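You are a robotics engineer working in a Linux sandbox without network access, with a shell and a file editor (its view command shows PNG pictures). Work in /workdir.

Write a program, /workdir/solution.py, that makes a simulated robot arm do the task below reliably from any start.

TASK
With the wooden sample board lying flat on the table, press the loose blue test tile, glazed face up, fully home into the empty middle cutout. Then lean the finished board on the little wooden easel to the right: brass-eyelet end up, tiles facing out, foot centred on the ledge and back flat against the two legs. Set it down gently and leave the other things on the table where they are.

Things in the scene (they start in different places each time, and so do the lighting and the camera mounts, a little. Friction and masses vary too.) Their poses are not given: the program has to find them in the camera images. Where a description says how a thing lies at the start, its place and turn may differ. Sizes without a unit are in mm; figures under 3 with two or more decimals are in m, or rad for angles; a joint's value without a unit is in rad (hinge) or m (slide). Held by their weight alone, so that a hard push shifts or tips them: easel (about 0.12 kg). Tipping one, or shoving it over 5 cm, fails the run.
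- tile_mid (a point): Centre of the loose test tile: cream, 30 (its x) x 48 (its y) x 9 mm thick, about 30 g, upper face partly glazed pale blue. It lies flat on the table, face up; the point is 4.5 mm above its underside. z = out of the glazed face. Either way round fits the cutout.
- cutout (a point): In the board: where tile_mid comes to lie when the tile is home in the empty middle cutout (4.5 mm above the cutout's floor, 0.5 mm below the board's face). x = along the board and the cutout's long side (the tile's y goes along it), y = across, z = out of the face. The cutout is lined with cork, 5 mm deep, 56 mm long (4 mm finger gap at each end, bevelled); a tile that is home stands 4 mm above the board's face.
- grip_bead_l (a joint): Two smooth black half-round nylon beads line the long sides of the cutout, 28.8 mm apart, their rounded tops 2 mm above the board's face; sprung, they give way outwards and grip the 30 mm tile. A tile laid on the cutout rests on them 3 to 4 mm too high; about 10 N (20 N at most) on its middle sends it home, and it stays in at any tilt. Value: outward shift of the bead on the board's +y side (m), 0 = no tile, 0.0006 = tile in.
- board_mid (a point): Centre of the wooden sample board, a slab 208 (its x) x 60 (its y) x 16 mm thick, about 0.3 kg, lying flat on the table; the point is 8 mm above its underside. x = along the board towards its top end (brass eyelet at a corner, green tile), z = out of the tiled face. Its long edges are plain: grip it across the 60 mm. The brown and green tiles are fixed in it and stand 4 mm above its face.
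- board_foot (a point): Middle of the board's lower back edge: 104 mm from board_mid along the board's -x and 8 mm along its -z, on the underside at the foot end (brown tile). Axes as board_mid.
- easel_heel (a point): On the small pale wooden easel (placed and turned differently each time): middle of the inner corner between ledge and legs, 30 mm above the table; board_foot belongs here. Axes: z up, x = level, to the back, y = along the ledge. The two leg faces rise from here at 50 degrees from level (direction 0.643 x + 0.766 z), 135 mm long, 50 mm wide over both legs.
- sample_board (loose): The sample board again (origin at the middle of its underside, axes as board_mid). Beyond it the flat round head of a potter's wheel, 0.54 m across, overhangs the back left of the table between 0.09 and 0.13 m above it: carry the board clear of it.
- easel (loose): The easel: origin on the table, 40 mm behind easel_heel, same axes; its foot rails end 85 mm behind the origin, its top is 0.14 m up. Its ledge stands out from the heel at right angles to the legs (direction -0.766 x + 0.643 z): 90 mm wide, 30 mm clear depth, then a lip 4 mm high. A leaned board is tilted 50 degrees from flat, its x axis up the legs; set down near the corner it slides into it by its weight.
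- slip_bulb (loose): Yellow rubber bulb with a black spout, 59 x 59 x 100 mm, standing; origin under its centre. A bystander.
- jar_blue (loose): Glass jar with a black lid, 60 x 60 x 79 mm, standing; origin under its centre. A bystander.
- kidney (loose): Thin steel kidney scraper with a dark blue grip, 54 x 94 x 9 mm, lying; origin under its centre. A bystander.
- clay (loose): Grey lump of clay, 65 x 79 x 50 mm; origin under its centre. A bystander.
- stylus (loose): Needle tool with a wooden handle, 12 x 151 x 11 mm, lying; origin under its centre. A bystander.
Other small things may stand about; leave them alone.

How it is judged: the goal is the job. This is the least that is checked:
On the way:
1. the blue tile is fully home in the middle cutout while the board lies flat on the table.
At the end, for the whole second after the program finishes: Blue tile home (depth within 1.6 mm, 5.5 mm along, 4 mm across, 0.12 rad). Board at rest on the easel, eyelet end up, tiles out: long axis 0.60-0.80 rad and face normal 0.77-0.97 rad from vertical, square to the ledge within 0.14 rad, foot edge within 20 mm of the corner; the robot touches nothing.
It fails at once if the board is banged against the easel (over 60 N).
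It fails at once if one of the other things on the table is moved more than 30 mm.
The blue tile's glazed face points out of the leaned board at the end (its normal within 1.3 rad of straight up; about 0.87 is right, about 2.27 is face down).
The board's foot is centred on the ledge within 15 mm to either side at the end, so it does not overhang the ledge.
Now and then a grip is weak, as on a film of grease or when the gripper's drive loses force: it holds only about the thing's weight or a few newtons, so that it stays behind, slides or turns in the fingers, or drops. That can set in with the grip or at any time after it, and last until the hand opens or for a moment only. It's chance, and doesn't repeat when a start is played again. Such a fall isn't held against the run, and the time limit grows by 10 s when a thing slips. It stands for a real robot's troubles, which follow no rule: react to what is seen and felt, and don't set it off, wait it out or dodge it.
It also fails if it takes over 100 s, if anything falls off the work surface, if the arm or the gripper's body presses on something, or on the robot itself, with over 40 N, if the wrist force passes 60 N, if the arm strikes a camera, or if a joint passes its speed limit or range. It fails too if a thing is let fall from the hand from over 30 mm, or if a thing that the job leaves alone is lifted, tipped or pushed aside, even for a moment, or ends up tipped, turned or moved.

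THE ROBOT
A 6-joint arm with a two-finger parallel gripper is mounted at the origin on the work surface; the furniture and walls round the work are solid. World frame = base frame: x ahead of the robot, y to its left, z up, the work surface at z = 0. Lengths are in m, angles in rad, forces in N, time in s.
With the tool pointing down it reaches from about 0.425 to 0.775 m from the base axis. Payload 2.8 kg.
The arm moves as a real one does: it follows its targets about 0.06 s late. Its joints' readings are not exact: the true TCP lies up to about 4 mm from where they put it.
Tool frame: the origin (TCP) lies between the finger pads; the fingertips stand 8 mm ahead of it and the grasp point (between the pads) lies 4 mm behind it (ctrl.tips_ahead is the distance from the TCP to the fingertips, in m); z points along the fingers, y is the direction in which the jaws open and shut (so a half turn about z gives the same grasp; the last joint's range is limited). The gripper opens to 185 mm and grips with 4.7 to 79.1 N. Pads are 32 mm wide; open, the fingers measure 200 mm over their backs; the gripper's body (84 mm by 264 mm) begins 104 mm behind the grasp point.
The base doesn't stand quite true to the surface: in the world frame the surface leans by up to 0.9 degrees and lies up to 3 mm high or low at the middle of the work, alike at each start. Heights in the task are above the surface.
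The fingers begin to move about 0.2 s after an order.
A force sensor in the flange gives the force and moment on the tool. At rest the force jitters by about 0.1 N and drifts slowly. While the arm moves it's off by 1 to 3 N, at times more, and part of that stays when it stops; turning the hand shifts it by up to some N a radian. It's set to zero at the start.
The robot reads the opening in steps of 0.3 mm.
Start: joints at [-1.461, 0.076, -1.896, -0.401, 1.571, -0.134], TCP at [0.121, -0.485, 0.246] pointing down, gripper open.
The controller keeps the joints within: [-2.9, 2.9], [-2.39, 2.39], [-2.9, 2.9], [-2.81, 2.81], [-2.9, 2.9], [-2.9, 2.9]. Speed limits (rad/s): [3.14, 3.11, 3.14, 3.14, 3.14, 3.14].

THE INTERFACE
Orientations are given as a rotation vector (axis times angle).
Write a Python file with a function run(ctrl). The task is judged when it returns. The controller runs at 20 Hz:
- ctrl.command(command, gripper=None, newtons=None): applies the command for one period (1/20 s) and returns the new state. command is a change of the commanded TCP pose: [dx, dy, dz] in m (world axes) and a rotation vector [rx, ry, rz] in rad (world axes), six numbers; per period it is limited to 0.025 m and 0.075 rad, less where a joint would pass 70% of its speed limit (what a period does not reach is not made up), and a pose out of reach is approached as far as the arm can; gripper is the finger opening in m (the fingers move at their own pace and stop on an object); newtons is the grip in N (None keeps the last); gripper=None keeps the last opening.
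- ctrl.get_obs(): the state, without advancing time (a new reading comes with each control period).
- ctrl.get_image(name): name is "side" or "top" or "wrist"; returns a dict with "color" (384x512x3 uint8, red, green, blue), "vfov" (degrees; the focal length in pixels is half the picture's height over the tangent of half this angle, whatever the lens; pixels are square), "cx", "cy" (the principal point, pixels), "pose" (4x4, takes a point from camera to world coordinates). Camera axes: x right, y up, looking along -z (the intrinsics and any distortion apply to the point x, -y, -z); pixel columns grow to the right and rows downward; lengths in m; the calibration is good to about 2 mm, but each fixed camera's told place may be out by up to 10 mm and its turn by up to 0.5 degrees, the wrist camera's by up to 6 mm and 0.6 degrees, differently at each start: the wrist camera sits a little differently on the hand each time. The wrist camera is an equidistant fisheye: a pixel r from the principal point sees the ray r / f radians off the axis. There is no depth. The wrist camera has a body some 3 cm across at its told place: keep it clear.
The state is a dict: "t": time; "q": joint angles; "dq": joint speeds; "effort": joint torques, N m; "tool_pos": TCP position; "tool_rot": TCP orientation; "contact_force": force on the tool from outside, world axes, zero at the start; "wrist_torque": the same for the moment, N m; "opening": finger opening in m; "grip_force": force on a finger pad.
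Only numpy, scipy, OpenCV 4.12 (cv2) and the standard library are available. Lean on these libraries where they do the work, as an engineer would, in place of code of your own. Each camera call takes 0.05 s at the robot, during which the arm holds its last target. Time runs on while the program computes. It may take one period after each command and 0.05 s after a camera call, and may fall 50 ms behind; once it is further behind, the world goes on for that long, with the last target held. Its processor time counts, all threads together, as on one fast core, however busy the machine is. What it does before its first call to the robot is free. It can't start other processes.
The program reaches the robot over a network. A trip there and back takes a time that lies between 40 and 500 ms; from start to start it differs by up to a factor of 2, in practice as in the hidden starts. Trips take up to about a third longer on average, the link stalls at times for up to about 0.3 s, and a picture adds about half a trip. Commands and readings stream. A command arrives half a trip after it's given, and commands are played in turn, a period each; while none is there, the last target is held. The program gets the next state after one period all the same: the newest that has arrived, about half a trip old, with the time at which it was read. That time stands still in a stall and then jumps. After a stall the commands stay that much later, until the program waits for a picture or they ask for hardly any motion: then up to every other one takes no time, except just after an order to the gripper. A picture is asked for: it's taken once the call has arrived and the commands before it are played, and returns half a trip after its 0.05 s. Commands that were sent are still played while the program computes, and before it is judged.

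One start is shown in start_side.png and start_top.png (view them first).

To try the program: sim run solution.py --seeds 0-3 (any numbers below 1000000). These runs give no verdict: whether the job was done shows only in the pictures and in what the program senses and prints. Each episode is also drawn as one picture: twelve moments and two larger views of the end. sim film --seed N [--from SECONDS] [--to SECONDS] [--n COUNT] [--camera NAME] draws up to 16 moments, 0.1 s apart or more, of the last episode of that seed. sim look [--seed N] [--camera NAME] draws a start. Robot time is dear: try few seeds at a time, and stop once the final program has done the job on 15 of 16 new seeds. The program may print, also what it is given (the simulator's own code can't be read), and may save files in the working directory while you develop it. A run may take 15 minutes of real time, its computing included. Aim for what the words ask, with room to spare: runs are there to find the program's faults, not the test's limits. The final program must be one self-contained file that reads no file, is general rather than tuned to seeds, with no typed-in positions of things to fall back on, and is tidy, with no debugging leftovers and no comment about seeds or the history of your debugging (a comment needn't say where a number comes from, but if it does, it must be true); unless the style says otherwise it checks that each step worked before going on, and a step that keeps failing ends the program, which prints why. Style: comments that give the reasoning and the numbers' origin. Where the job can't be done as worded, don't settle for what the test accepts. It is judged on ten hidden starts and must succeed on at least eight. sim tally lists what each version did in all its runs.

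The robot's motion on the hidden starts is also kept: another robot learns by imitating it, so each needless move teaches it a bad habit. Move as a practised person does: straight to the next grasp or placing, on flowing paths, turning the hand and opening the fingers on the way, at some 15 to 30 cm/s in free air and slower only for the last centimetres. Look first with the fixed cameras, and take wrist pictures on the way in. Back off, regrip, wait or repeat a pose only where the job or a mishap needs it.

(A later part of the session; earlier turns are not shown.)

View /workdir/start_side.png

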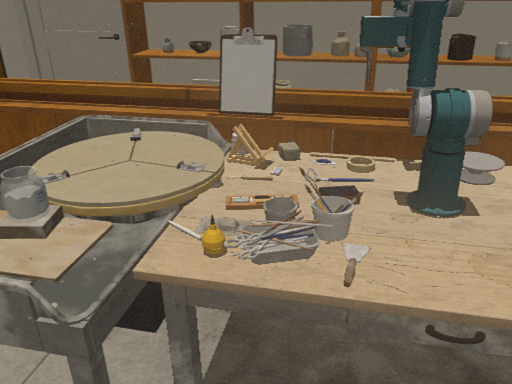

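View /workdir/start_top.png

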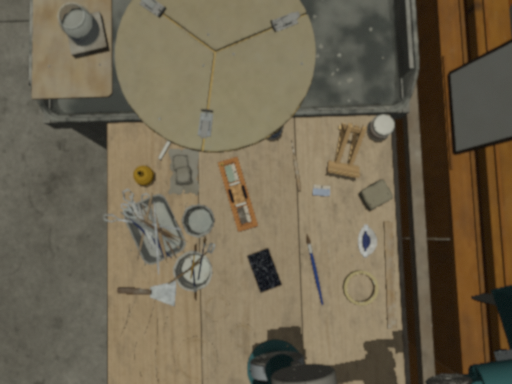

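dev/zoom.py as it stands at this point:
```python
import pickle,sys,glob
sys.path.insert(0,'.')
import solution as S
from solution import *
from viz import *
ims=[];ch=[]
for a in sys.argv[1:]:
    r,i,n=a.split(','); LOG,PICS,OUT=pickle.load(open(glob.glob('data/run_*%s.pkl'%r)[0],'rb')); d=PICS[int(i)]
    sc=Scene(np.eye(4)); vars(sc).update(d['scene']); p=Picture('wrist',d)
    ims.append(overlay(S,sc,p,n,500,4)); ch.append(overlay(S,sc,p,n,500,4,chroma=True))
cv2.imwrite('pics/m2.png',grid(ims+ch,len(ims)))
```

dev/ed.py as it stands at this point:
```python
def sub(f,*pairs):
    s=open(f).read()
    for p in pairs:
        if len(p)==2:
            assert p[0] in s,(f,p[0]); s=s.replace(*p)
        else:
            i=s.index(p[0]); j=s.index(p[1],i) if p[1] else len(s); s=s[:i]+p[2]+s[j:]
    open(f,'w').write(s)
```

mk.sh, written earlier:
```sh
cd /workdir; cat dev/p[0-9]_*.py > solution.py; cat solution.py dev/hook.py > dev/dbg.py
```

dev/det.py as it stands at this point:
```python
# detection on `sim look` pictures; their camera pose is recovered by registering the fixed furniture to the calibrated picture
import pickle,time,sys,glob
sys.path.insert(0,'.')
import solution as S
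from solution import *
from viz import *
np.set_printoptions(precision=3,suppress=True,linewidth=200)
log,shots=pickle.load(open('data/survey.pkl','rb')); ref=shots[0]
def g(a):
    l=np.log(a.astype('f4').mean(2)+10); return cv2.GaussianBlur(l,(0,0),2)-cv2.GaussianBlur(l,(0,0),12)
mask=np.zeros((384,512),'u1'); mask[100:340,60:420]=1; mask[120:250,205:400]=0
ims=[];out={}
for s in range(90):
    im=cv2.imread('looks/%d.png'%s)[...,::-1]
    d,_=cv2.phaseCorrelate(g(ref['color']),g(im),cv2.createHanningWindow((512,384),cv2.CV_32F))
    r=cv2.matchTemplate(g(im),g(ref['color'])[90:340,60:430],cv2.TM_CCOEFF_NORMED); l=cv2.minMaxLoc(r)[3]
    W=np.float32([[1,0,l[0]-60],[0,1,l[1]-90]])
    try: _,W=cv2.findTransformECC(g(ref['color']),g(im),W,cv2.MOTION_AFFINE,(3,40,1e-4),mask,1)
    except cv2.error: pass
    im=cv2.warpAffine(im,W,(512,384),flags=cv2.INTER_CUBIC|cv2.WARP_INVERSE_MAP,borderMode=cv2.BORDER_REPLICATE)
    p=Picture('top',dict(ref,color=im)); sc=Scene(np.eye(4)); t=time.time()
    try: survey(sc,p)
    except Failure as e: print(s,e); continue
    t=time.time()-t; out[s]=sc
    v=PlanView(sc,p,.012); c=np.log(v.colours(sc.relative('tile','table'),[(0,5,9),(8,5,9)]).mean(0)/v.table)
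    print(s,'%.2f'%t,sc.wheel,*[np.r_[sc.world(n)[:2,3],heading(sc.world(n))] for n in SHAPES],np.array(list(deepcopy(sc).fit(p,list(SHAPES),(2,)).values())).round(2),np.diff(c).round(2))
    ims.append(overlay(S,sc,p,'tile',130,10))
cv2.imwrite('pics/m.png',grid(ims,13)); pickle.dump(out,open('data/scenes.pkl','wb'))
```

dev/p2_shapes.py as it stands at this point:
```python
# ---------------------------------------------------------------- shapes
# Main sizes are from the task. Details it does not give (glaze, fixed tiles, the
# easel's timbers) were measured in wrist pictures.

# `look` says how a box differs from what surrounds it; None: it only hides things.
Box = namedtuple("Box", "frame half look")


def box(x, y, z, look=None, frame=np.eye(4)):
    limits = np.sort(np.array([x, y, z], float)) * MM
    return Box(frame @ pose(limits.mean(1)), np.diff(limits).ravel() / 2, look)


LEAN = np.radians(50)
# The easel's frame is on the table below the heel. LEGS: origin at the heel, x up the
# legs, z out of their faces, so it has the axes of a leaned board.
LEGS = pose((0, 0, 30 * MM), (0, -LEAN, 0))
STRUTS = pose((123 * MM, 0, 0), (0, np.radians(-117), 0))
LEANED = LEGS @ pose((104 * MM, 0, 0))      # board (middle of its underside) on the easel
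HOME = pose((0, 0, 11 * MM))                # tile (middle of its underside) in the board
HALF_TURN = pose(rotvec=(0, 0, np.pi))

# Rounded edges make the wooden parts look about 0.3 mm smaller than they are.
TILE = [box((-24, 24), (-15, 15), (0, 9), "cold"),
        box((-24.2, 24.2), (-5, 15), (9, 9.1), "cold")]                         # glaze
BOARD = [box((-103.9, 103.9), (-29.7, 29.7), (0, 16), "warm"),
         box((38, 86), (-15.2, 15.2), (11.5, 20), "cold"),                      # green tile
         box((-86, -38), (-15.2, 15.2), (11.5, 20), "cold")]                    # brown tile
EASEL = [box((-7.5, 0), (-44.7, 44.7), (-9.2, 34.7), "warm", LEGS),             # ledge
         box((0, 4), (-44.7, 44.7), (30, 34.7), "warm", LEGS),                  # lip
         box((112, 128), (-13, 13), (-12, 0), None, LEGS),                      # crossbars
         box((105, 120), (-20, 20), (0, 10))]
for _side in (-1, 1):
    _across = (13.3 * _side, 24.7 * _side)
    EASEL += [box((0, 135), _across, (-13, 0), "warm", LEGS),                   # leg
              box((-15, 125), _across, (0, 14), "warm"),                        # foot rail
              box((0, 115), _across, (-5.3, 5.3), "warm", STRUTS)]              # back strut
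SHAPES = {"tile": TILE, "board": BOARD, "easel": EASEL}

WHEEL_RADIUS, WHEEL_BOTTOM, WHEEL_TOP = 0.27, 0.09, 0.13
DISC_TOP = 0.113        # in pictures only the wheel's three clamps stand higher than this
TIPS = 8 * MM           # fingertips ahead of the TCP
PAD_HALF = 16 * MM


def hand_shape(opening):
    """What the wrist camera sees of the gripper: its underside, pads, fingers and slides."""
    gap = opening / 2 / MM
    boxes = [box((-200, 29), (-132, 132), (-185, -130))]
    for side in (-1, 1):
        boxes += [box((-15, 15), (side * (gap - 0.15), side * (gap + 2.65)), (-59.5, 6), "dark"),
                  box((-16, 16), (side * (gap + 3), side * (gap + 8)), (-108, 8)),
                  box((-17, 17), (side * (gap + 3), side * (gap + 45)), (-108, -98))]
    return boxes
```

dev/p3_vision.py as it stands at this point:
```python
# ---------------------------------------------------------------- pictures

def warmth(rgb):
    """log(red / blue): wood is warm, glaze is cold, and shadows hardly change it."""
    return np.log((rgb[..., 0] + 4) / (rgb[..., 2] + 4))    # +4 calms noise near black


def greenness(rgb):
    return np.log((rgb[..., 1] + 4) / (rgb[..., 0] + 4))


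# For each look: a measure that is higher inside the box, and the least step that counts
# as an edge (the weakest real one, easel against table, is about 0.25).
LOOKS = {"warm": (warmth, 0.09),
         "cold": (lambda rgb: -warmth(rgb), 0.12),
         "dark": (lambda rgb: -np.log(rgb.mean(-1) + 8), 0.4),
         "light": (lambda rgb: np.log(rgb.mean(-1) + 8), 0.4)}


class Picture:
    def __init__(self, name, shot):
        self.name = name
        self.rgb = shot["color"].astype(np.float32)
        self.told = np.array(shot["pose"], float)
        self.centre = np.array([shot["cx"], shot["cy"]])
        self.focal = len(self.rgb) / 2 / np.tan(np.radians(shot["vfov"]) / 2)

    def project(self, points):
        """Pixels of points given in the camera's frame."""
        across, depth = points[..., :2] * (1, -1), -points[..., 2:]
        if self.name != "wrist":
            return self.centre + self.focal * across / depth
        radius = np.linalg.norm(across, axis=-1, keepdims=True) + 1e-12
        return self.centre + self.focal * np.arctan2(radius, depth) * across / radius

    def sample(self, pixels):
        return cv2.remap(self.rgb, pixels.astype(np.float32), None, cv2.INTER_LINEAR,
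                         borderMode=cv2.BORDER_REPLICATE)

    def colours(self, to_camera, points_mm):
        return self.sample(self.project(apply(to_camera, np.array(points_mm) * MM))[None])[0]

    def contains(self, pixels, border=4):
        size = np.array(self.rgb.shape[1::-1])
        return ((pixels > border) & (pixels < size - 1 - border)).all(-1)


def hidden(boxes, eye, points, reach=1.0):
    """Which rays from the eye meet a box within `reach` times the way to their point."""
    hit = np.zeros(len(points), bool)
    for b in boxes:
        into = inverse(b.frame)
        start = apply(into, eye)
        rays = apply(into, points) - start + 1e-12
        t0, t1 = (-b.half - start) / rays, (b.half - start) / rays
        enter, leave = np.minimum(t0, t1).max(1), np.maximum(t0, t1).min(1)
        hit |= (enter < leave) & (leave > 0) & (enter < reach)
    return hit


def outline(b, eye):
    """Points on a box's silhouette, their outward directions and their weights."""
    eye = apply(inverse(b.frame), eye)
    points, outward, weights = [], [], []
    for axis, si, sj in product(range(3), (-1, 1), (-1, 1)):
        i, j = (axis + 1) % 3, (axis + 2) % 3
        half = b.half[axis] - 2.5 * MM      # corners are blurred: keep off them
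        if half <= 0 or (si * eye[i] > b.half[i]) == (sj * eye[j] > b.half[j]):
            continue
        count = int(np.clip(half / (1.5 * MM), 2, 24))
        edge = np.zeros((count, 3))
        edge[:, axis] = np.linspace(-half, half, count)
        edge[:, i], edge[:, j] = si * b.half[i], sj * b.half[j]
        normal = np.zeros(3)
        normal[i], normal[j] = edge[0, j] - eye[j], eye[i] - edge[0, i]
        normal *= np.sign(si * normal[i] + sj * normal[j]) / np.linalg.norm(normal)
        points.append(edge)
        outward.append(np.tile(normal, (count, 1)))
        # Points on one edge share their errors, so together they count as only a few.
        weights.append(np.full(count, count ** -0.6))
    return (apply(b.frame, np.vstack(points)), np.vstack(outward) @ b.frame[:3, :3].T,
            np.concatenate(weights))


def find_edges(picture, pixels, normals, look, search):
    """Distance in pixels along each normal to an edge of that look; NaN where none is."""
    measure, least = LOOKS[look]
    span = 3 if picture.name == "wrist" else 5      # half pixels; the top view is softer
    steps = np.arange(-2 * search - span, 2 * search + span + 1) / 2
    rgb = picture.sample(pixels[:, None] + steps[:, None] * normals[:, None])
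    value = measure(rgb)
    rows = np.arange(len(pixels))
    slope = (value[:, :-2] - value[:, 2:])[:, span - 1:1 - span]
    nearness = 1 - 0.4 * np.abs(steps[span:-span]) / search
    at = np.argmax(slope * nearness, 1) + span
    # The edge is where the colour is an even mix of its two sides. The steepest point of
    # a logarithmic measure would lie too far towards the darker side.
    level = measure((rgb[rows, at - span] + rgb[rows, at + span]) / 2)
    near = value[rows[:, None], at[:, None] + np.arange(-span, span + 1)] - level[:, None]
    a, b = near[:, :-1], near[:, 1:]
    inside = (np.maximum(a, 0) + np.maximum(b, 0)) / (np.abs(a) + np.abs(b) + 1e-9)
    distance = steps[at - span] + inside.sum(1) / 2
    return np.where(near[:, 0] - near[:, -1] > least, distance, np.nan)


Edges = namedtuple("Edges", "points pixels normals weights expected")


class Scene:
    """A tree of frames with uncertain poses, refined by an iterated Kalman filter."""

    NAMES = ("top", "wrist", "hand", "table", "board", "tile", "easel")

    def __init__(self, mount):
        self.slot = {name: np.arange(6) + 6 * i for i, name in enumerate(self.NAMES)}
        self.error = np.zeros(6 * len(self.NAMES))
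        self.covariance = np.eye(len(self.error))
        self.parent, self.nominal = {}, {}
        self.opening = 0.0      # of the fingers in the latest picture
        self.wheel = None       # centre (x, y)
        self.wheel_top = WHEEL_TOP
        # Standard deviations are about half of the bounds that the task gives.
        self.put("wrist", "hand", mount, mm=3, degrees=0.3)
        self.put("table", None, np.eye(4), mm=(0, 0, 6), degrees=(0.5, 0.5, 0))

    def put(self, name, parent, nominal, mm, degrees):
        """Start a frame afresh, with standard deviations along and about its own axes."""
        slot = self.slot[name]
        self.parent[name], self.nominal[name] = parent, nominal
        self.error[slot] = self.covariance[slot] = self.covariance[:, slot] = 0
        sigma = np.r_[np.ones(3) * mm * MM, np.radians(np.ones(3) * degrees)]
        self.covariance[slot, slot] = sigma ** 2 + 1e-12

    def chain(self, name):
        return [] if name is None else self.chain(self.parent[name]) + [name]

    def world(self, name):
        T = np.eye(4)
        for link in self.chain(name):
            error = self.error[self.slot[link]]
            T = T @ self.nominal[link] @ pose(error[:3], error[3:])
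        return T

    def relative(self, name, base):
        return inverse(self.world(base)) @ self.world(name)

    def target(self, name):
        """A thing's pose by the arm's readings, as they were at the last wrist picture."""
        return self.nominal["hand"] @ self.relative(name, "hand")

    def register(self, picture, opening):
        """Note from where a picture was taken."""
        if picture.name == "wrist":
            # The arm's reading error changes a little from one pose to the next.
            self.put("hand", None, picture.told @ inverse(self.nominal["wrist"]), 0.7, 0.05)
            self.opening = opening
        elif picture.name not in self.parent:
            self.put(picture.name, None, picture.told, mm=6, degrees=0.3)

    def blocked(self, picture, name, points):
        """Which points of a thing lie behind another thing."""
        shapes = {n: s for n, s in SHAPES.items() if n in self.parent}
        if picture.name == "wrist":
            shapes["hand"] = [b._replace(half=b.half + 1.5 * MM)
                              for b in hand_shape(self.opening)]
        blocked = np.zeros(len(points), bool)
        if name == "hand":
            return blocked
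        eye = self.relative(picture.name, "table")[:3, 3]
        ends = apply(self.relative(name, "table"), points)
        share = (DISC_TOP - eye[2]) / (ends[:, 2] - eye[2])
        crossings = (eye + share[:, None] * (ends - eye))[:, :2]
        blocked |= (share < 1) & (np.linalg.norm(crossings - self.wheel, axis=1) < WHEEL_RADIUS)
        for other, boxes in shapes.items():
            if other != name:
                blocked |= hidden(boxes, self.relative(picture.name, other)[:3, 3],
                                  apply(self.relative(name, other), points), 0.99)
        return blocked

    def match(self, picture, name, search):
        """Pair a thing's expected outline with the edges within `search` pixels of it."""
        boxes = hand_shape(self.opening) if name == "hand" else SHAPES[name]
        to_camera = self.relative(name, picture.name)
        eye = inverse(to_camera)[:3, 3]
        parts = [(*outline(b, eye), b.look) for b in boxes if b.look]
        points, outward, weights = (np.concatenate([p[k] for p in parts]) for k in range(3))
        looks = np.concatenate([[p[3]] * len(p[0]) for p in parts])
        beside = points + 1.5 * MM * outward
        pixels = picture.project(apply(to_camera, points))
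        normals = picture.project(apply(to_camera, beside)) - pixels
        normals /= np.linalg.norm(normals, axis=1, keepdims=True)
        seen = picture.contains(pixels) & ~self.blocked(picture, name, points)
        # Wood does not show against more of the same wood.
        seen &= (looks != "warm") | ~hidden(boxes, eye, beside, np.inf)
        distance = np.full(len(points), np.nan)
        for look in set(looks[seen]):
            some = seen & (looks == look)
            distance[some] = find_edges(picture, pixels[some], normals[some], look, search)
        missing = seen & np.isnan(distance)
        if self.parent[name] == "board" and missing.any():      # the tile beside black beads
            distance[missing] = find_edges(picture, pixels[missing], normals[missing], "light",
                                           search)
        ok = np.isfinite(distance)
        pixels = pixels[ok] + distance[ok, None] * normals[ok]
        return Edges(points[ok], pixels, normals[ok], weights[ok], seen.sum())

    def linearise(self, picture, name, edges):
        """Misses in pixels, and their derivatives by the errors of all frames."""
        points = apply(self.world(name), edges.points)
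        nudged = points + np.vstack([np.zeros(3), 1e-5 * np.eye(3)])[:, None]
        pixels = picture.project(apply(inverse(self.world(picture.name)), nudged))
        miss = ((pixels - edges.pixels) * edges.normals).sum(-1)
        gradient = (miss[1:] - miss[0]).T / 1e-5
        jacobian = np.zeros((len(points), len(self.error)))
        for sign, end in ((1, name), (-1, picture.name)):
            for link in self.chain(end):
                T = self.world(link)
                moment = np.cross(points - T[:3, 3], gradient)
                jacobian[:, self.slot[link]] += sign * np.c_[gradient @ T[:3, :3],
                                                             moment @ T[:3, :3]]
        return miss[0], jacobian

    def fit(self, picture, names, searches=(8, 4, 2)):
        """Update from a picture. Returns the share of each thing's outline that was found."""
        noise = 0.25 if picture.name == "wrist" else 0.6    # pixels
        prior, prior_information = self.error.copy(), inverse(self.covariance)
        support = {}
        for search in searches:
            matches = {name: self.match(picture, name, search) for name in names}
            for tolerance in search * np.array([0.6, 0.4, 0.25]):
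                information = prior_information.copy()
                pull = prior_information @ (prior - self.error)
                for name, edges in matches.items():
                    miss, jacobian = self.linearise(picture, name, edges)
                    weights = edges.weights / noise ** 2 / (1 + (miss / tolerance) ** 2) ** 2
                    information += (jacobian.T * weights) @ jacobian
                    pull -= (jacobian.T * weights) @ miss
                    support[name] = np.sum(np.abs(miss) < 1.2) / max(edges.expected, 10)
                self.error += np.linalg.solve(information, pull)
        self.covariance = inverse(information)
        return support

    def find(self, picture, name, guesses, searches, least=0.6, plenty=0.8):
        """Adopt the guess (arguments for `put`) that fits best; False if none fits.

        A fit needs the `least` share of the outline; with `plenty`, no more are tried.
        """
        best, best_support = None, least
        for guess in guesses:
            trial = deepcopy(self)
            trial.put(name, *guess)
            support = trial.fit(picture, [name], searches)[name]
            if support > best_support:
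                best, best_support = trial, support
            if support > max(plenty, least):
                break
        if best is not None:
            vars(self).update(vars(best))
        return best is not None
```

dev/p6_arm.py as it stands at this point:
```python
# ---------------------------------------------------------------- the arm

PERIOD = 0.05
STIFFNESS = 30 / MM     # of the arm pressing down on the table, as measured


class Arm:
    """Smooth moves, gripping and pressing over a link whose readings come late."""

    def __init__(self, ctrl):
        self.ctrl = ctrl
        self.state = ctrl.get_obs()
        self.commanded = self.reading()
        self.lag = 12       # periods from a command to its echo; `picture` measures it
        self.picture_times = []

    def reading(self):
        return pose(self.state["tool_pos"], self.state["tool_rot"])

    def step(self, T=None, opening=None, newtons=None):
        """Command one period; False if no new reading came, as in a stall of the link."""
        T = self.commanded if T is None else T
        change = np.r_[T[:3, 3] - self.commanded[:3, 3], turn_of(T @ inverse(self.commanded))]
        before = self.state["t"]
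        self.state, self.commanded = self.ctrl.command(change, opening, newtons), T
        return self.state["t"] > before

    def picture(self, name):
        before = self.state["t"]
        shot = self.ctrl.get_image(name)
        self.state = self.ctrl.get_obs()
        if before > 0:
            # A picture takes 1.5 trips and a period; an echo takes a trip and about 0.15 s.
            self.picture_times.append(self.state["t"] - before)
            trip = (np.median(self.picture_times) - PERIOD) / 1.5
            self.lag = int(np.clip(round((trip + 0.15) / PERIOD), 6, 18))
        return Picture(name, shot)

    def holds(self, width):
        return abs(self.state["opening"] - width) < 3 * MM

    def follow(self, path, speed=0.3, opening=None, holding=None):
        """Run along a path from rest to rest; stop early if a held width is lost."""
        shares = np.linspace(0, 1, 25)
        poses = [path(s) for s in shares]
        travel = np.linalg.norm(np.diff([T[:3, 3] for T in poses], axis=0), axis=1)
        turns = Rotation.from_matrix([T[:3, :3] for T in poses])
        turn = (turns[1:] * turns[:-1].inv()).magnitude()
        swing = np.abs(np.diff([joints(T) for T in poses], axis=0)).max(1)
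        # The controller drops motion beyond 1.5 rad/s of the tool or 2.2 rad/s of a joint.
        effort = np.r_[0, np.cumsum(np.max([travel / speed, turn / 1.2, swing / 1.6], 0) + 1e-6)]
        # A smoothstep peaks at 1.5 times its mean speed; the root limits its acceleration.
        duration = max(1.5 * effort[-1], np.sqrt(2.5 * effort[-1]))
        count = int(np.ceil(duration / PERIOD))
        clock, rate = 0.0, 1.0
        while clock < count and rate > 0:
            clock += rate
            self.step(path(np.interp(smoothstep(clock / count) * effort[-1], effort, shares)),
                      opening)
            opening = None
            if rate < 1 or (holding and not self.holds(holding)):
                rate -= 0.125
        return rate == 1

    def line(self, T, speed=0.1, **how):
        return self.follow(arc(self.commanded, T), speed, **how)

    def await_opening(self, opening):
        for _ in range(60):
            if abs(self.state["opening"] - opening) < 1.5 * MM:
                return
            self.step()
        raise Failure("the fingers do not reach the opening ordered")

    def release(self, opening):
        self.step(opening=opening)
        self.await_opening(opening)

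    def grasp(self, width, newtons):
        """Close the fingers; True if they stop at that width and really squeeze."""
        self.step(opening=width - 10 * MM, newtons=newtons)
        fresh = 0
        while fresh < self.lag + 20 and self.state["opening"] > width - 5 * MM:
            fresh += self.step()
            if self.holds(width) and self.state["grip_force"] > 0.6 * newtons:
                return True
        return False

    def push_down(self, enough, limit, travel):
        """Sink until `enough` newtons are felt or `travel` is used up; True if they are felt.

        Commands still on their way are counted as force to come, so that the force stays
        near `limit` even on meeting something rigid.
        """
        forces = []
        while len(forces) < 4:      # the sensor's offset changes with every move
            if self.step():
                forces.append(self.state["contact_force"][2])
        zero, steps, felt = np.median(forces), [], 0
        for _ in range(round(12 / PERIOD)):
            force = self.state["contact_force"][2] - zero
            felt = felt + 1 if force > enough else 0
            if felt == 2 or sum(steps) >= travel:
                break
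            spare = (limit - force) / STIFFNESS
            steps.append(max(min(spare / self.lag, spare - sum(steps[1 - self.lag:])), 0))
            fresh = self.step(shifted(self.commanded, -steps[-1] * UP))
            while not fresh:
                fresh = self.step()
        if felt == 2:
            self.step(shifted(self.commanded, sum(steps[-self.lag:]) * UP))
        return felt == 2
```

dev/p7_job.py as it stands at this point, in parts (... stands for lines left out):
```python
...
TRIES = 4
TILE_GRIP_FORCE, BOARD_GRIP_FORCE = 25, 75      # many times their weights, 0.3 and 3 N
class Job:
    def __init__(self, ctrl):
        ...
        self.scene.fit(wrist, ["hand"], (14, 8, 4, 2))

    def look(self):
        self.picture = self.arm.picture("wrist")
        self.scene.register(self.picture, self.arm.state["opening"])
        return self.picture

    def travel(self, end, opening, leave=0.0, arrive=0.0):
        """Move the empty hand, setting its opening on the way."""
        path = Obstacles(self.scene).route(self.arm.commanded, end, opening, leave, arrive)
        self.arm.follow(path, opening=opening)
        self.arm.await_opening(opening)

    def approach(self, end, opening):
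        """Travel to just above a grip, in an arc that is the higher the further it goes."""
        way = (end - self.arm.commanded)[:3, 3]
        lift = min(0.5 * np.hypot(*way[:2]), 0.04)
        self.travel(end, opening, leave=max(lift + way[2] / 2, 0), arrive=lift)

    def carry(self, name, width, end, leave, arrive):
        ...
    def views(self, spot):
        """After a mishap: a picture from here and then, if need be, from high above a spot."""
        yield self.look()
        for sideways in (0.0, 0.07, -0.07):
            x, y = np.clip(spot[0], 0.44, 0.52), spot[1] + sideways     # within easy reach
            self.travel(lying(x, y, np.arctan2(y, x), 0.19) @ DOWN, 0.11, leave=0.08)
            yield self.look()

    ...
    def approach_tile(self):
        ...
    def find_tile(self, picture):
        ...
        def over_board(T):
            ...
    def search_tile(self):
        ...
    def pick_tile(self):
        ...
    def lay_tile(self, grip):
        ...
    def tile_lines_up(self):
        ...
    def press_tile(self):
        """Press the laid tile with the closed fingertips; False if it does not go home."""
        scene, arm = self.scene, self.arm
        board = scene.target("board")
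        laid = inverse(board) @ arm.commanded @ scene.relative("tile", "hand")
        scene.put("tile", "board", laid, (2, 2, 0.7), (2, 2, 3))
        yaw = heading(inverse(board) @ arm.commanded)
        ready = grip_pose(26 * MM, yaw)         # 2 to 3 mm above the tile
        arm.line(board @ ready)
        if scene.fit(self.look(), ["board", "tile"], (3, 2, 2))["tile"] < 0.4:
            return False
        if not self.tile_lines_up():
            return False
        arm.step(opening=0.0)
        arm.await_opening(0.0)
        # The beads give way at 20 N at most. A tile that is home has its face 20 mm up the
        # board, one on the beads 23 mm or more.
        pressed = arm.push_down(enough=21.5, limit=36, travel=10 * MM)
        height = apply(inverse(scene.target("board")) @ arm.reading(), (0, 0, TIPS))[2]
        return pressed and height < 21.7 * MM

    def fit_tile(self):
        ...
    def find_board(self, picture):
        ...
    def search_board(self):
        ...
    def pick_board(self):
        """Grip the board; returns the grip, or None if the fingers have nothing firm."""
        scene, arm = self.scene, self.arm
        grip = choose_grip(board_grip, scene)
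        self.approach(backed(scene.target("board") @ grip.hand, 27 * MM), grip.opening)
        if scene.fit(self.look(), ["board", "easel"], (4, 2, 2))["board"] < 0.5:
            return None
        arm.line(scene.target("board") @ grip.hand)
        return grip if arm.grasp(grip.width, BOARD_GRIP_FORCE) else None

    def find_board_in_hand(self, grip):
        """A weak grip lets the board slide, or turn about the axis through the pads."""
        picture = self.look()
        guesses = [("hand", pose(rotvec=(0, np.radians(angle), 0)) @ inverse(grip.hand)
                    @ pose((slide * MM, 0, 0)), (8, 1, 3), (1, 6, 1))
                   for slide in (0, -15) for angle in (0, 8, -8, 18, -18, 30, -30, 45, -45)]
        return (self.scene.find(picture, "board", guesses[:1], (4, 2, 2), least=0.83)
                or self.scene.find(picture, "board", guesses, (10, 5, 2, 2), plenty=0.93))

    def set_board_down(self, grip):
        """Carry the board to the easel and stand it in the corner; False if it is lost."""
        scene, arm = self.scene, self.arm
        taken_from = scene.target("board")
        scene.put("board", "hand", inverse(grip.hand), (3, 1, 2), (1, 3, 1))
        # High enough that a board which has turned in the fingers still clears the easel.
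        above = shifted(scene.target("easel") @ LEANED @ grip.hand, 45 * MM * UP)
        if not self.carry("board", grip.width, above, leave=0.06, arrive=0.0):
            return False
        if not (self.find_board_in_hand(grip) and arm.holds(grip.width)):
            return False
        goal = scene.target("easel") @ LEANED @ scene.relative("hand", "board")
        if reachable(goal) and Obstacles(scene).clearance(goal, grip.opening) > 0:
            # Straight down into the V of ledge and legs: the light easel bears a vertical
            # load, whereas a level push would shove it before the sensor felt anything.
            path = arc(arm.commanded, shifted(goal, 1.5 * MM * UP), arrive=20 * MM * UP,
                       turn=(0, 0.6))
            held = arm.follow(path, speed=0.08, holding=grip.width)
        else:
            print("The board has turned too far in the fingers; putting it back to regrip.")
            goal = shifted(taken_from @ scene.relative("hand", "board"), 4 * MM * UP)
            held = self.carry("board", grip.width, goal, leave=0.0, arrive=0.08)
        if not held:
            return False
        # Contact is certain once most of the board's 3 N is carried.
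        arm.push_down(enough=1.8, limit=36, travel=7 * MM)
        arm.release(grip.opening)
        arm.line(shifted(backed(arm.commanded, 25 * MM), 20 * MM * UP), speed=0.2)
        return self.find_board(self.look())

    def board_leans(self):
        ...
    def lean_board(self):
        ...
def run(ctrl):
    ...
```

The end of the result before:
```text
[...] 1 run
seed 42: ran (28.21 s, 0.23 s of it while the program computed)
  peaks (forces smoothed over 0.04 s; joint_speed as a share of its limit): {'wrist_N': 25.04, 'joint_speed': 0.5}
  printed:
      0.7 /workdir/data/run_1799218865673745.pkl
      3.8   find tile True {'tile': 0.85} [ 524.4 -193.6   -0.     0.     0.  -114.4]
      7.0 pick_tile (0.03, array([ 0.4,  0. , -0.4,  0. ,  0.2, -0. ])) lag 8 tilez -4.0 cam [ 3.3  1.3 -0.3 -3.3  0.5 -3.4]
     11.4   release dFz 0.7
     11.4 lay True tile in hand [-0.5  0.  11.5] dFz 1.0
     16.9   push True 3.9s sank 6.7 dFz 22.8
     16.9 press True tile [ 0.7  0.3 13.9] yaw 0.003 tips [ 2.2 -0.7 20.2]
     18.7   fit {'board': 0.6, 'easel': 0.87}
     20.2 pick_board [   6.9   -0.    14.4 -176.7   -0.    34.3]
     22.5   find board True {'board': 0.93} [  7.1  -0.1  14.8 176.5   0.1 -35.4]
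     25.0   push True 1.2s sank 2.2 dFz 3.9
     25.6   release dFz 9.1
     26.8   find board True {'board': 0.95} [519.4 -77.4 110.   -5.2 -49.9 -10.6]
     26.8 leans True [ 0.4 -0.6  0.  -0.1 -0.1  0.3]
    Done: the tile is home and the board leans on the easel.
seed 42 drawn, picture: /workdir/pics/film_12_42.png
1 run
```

```bash
cd /workdir; python3 dev/zoom.py 673745,-3,board 650740,-2,board 650740,-3,board 689176,3,tile; sim film --seed 21 --from 5 --to 9 --n 6 --camera side
```

View /workdir/pics/m2.png

View /workdir/pics/film_10_21.png

```text
picture: /workdir/pics/part_1_21.png
```

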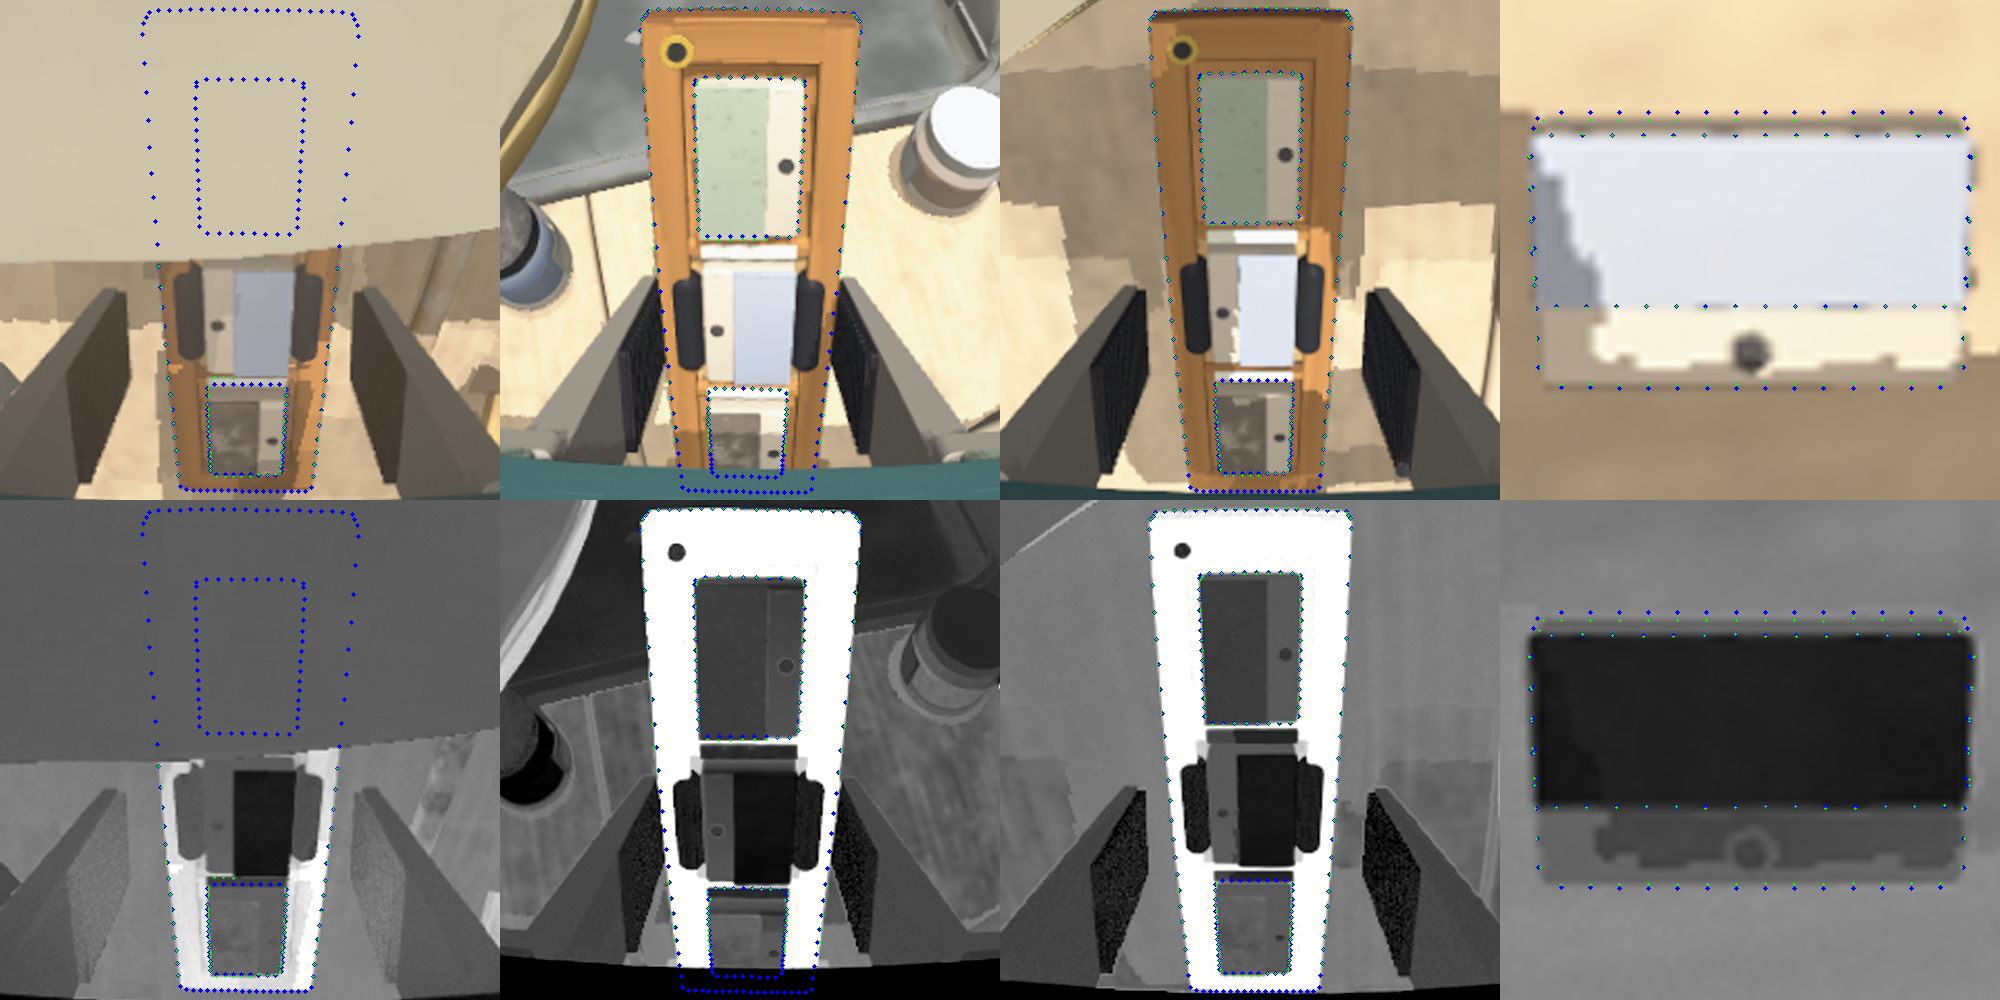

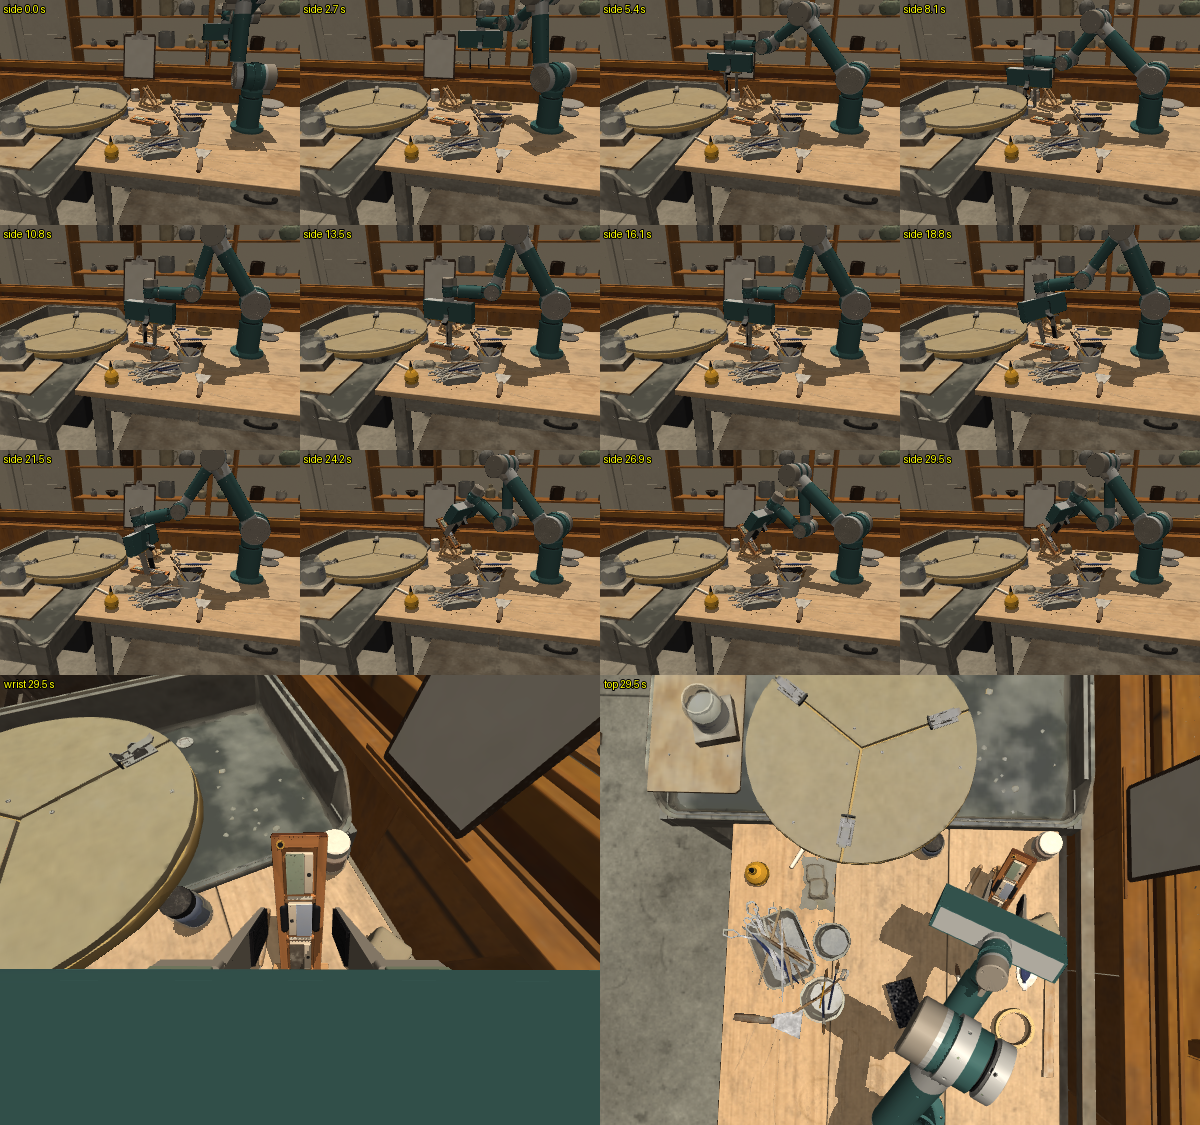

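```bash
cd /workdir; python3 -c "
import cv2,numpy as np
ims=[cv2.putText(cv2.imread('looks/%d.png'%i)[105:275,195:410].copy(),str(i),(2,12),0,.45,(0,0,255)) for i in range(30,90)]+[np.zeros((170,215,3),'u1')]*4
cv2.imwrite('pics/m3.png',cv2.resize(np.vstack([np.hstack(ims[i:i+8]) for i in range(0,64,8)]),None,fx=1.15,fy=1.15,interpolation=cv2.INTER_CUBIC))"
```

View /workdir/pics/m3.png

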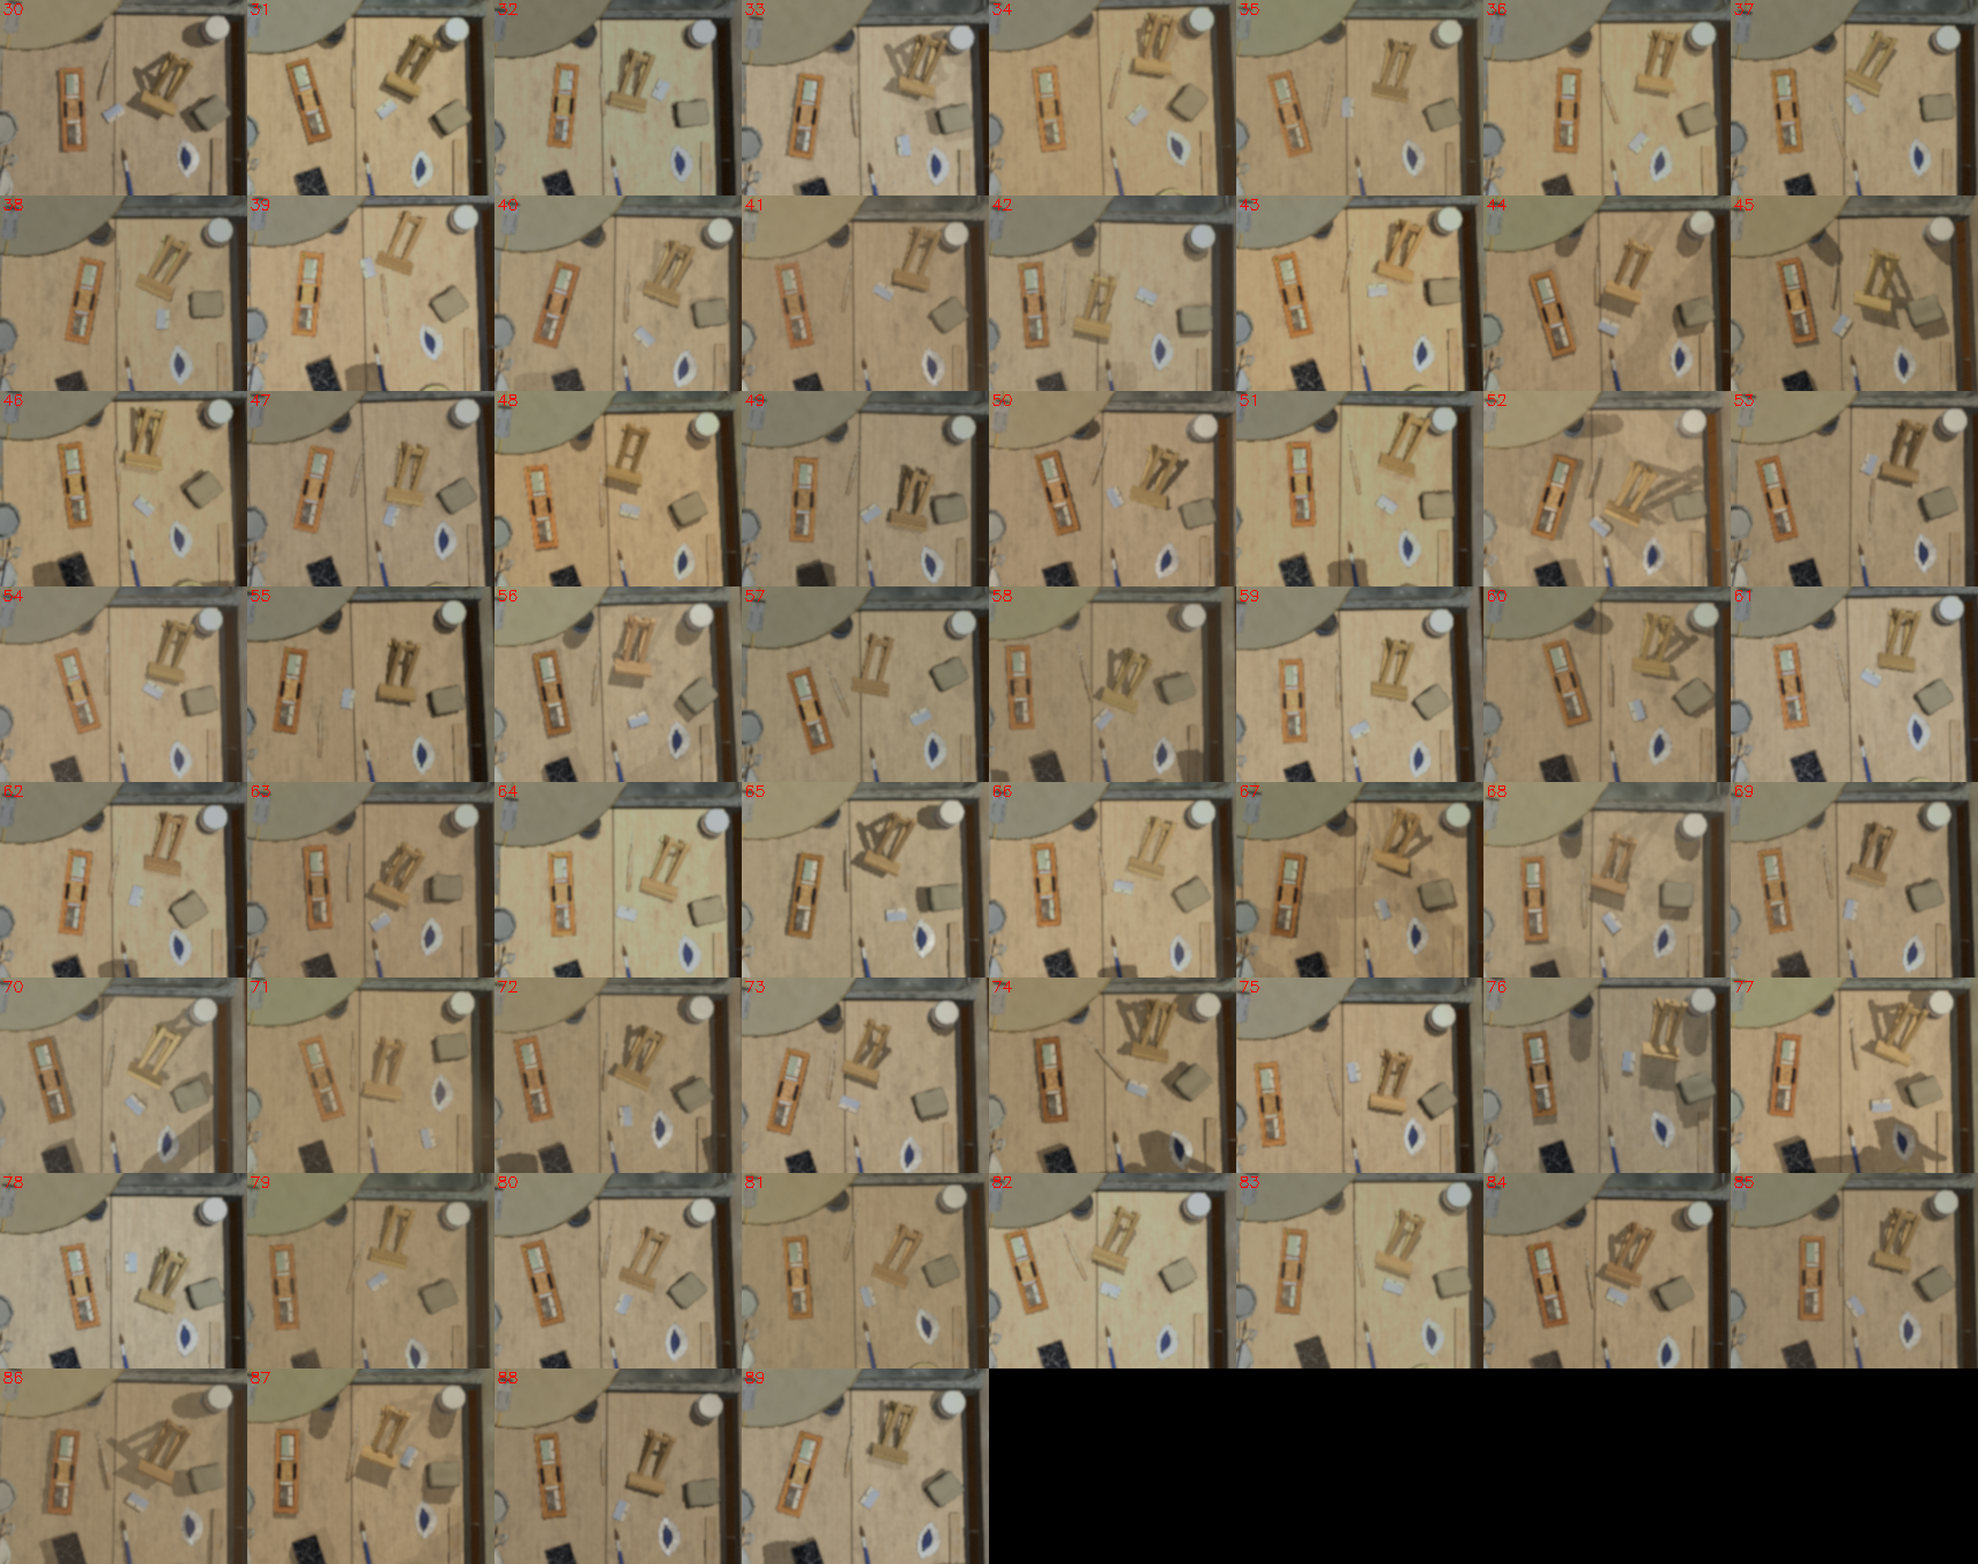

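```bash
cd /workdir; python3 - <<'E'
import sys; sys.path.insert(0,'dev')
from ed import sub
sub('dev/p2_shapes.py',('''"cold")]                    # brown tile''','''"cold"),                    # brown tile
         box((-38, -28), (-15, 15), (11, 20))]      # a white strip that merges with its edge'''))
sub('dev/p3_vision.py',('''        # Wood does not show''','''        distance = np.full''','''        # Wood does not show against more of the same wood, nor a tile against a white strip.
        seen &= (looks != "warm") | ~hidden(boxes, eye, beside, np.inf)
        seen &= (looks != "cold") | ~hidden([b for b in boxes if not b.look], eye, beside, np.inf)
'''))
sub('dev/p6_arm.py',("opening=None, holding=None):","opening=None, open_at=0.0, holding=None):"),
('''            self.step(path(np.interp(smoothstep(clock / count) * effort[-1], effort, shares)),
                      opening)
            opening = None
''','''            T = path(np.interp(smoothstep(clock / count) * effort[-1], effort, shares))
            self.step(T, opening if clock == 1 + int(open_at * count) else None)
'''))
sub('dev/p7_job.py',("leave=0.0, arrive=0.0):","leave=0.0, arrive=0.0, open_at=0.0):"),("follow(path, opening=opening)","follow(path, opening=opening, open_at=open_at)"),
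("0.11, leave=0.08)","0.11, leave=0.08, open_at=0.4)"),
('''        self.travel(end, opening, leave=max(lift + way[2] / 2, 0), arrive=lift)''','''        # From high up it ends steeply, so as to pass over whatever stands next to the thing.
        self.travel(end, opening, leave=max(lift + way[2] / 2, 0), arrive=max(lift, -way[2] / 2))'''),
('''(4, 2, 2))["board"] < 0.5:''','''(4, 2, 2))["board"] < 0.4:'''),
('''        return pressed and height < 21.7 * MM
''','''        if pressed and height < 22.2 * MM:
            return True
        arm.line(shifted(arm.commanded, 8 * MM * UP))
        return False
'''),
("30, -30, 45, -45)]","30, -30, 45, -45, 60)]"),
('''        if not (self.find_board_in_hand(grip) and arm.holds(grip.width)):
            return False
''','''        seen = self.find_board_in_hand(grip)
        if not arm.holds(grip.width):
            return False
        if not seen:
            raise Failure("the fingers hold the board, but the picture does not show how")
'''),("enough=1.8, limit=36","enough=1.8, limit=28"))
E
sh dev/mk.sh; python3 dev/det.py > data/det.txt; grep -c show data/det.txt; for s in 39 71 74 87; do sim run dev/dbg.py --seeds $s; done
```

```text
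0
seed 39: ran (10.2 s, 0.42 s of it while the program computed)
  peaks (forces smoothed over 0.04 s; joint_speed as a share of its limit): {'wrist_N': 1.19, 'joint_speed': 0.28}
  printed:
      1.0 /workdir/data/run_1799218998740246.pkl
      5.0   find tile True {'tile': 1.0} [ 553.9  -87.5   -0.     0.     0.  -163.2]
      8.5 pick_tile (0.048, array([-0.3, -0.3, -0.4,  0. ,  0.1,  0. ])) lag 10 tilez -3.3 cam [-2.1 -2.1 -0.4  2.4 -2.  -2.4]
    Stopped: no path clears the easel and the wheel.
seed 39 drawn, picture: /workdir/pics/film_13_39.png
1 run
seed 71: ran (30.62 s, 0.17 s of it while the program computed)
  peaks (forces smoothed over 0.04 s; joint_speed as a share of its limit): {'wrist_N': 24.76, 'joint_speed': 0.51}
  printed:
      1.1 /workdir/data/run_1799219015813274.pkl
      3.5   find tile True {'tile': 0.99} [ 340.  -245.7   -0.     0.     0.    13.8]
      7.1 pick_tile (0.03, array([-0.1,  0.4, -0.4,  0. ,  0.1,  0. ])) lag 11 tilez -4.3 cam [ 1.9  2.2  0.9 -0.9  6.2  0.6]
     11.2   release dFz 4.0
     11.2 lay True tile in hand [ 0.4 -0.2 11.5] dFz 4.2
     18.1   push True 4.8s sank 6.1 dFz 22.2
     18.1 press True tile [ 0.7  0.1 14.6] yaw -0.003 tips [ 1.5 -1.3 21.1]
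     19.9   fit {'board': 0.68, 'easel': 0.92}
     21.5 pick_board [   6.1   -0.    13.8 -177.8   -0.    28.2]
     24.0   find board True {'board': 1.0} [  2.3  -0.   15.4 177.4   0.2 -28.8]
     27.0   push True 1.9s sank 6.2 dFz 3.2
     27.7   release dFz 9.4
     29.1   find board True {'board': 1.0} [ 533.8 -144.5  109.8   -4.3  -50.4   -8.6]
     29.1 leans True [ 0.8 -0.5 -0.8 -0.1 -0.5  0.2]
    Done: the tile is home and the board leans on the easel.
seed 71 drawn, picture: /workdir/pics/film_14_71.png
1 run
seed 74: ran (34.48 s, 0.32 s of it while the program computed)
  peaks (forces smoothed over 0.04 s; joint_speed as a share of its limit): {'wrist_N': 25.41, 'joint_speed': 0.48}
  printed:
      0.9 /workdir/data/run_1799219053888785.pkl
      3.4   fit {'hand': 1.0, 'easel': 0.54, 'board': 0.0}
      3.4   find tile True {'tile': 0.98} [ 473.6 -157.6   -0.     0.    -0.    69.2]
      5.5   fit {'tile': 1.0, 'easel': 0.68, 'board': 0.0}
      7.0 pick_tile (0.03, array([ 0.4, -0. , -0.4, -0.1,  0.1, -0. ])) lag 9 tilez -5.0 cam [ 1.  -3.3  2.7 -2.   4.6  0.7]
     10.2   fit {'tile': 0.74}
     11.6   release dFz 8.2
     11.6 lay True tile in hand [-0.5  0.  11.6] dFz 8.0
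     17.1   push True 3.8s sank 5.0 dFz 22.7
     17.1 press True tile [ 1.  -0.1 14.7] yaw 0.000 tips [ 2.8 -1.1 21.6]
     18.9   fit {'board': 0.01, 'easel': 0.84}
     18.9 pick_board None
    The board slipped; looking for it again.
     19.0   release dFz 0.0
     19.5   find board False {'board': 0.01, 'easel': 0.84} [494.   52.3   0.   -0.   -0.    6.4]
     19.5   find board False {'board': 0.01, 'easel': 0.84} [494.   52.3   0.   -0.   -0.    6.4]
     19.5   find board False {'board': 0.01, 'easel': 0.84} [494.   52.3   0.   -0.   -0.    6.4]
     21.3   find board False {'board': 0.01, 'easel': 0.84} [494.   52.3   0.   -0.   -0.    6.4]
     21.3   find board True {'board': 1.0} [486.6  59.5   0.   -0.    0.    8.3]
     21.3   find easel True {'easel': 0.98} [ 570.9 -187.9   -0.    -0.     0.   -12.5]
     21.3 leans False [-214.1  223.2   84.5    9.1   49.4   19.5]
     24.6 pick_board [   6.1   -0.    13.8 -177.8   -0.    28.2]
     27.2   find board True {'board': 1.0} [  6.7   0.   14.  177.6   0.1 -28.8]
     31.0   push True 2.6s sank 5.7 dFz 2.8
     31.7   release dFz 5.5
     33.0   find board True {'board': 0.98} [ 635.8 -202.3  108.4   -5.3  -49.8  -11.3]
     33.0 leans True [-0.9 -0.3 -0.9  0.3 -0.   0.3]
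    Done: the tile is home and the board leans on the easel.
seed 74 drawn, picture: /workdir/pics/film_15_74.png
1 run
seed 87: ran (33.55 s, 0.17 s of it while the program computed)
  peaks (forces smoothed over 0.04 s; joint_speed as a share of its limit): {'wrist_N': 24.21, 'joint_speed': 0.5}
  printed:
      1.0 /workdir/data/run_1799219098257087.pkl
      3.8   fit {'hand': 1.0, 'easel': 0.2, 'board': 0.0}
      3.8   find tile True {'tile': 1.0} [ 526.1 -221.1   -0.    -0.     0.   -28.2]
      6.5   fit {'tile': 1.0, 'easel': 0.94, 'board': 0.0}
      8.0 pick_tile (0.03, array([-0.5,  0.2, -0.1, -0. ,  0. , -0. ])) lag 11 tilez -4.4 cam [ 3.6  2.3  4.8  4.8  2.  -0.9]
     12.5   release dFz 0.6
     12.5 lay True tile in hand [-12.   -0.1  11.1] dFz 0.6
     20.5   push True 5.7s sank 7.0 dFz 22.2
     20.5 press True tile [ 1.4 -0.1 14.6] yaw -0.002 tips [ 2.1 -0.4 20.4]
     23.8 pick_board [   6.1   -0.    13.8 -177.8   -0.    28.2]
     26.5   find board True {'board': 1.0} [   7.    -0.2   14.7 -177.4   -0.    29. ]
     29.9   push True 2.2s sank 6.2 dFz 2.9
     30.7   release dFz 6.0
     32.1   find board True {'board': 1.0} [ 598.4 -168.3  109.5   -8.3  -49.7  -17.9]
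     32.1 leans True [ 0.1 -0.5 -0.5  0.3 -0.2  0.1]
    Done: the tile is home and the board leans on the easel.
seed 87 drawn, picture: /workdir/pics/film_16_87.png
1 run
```

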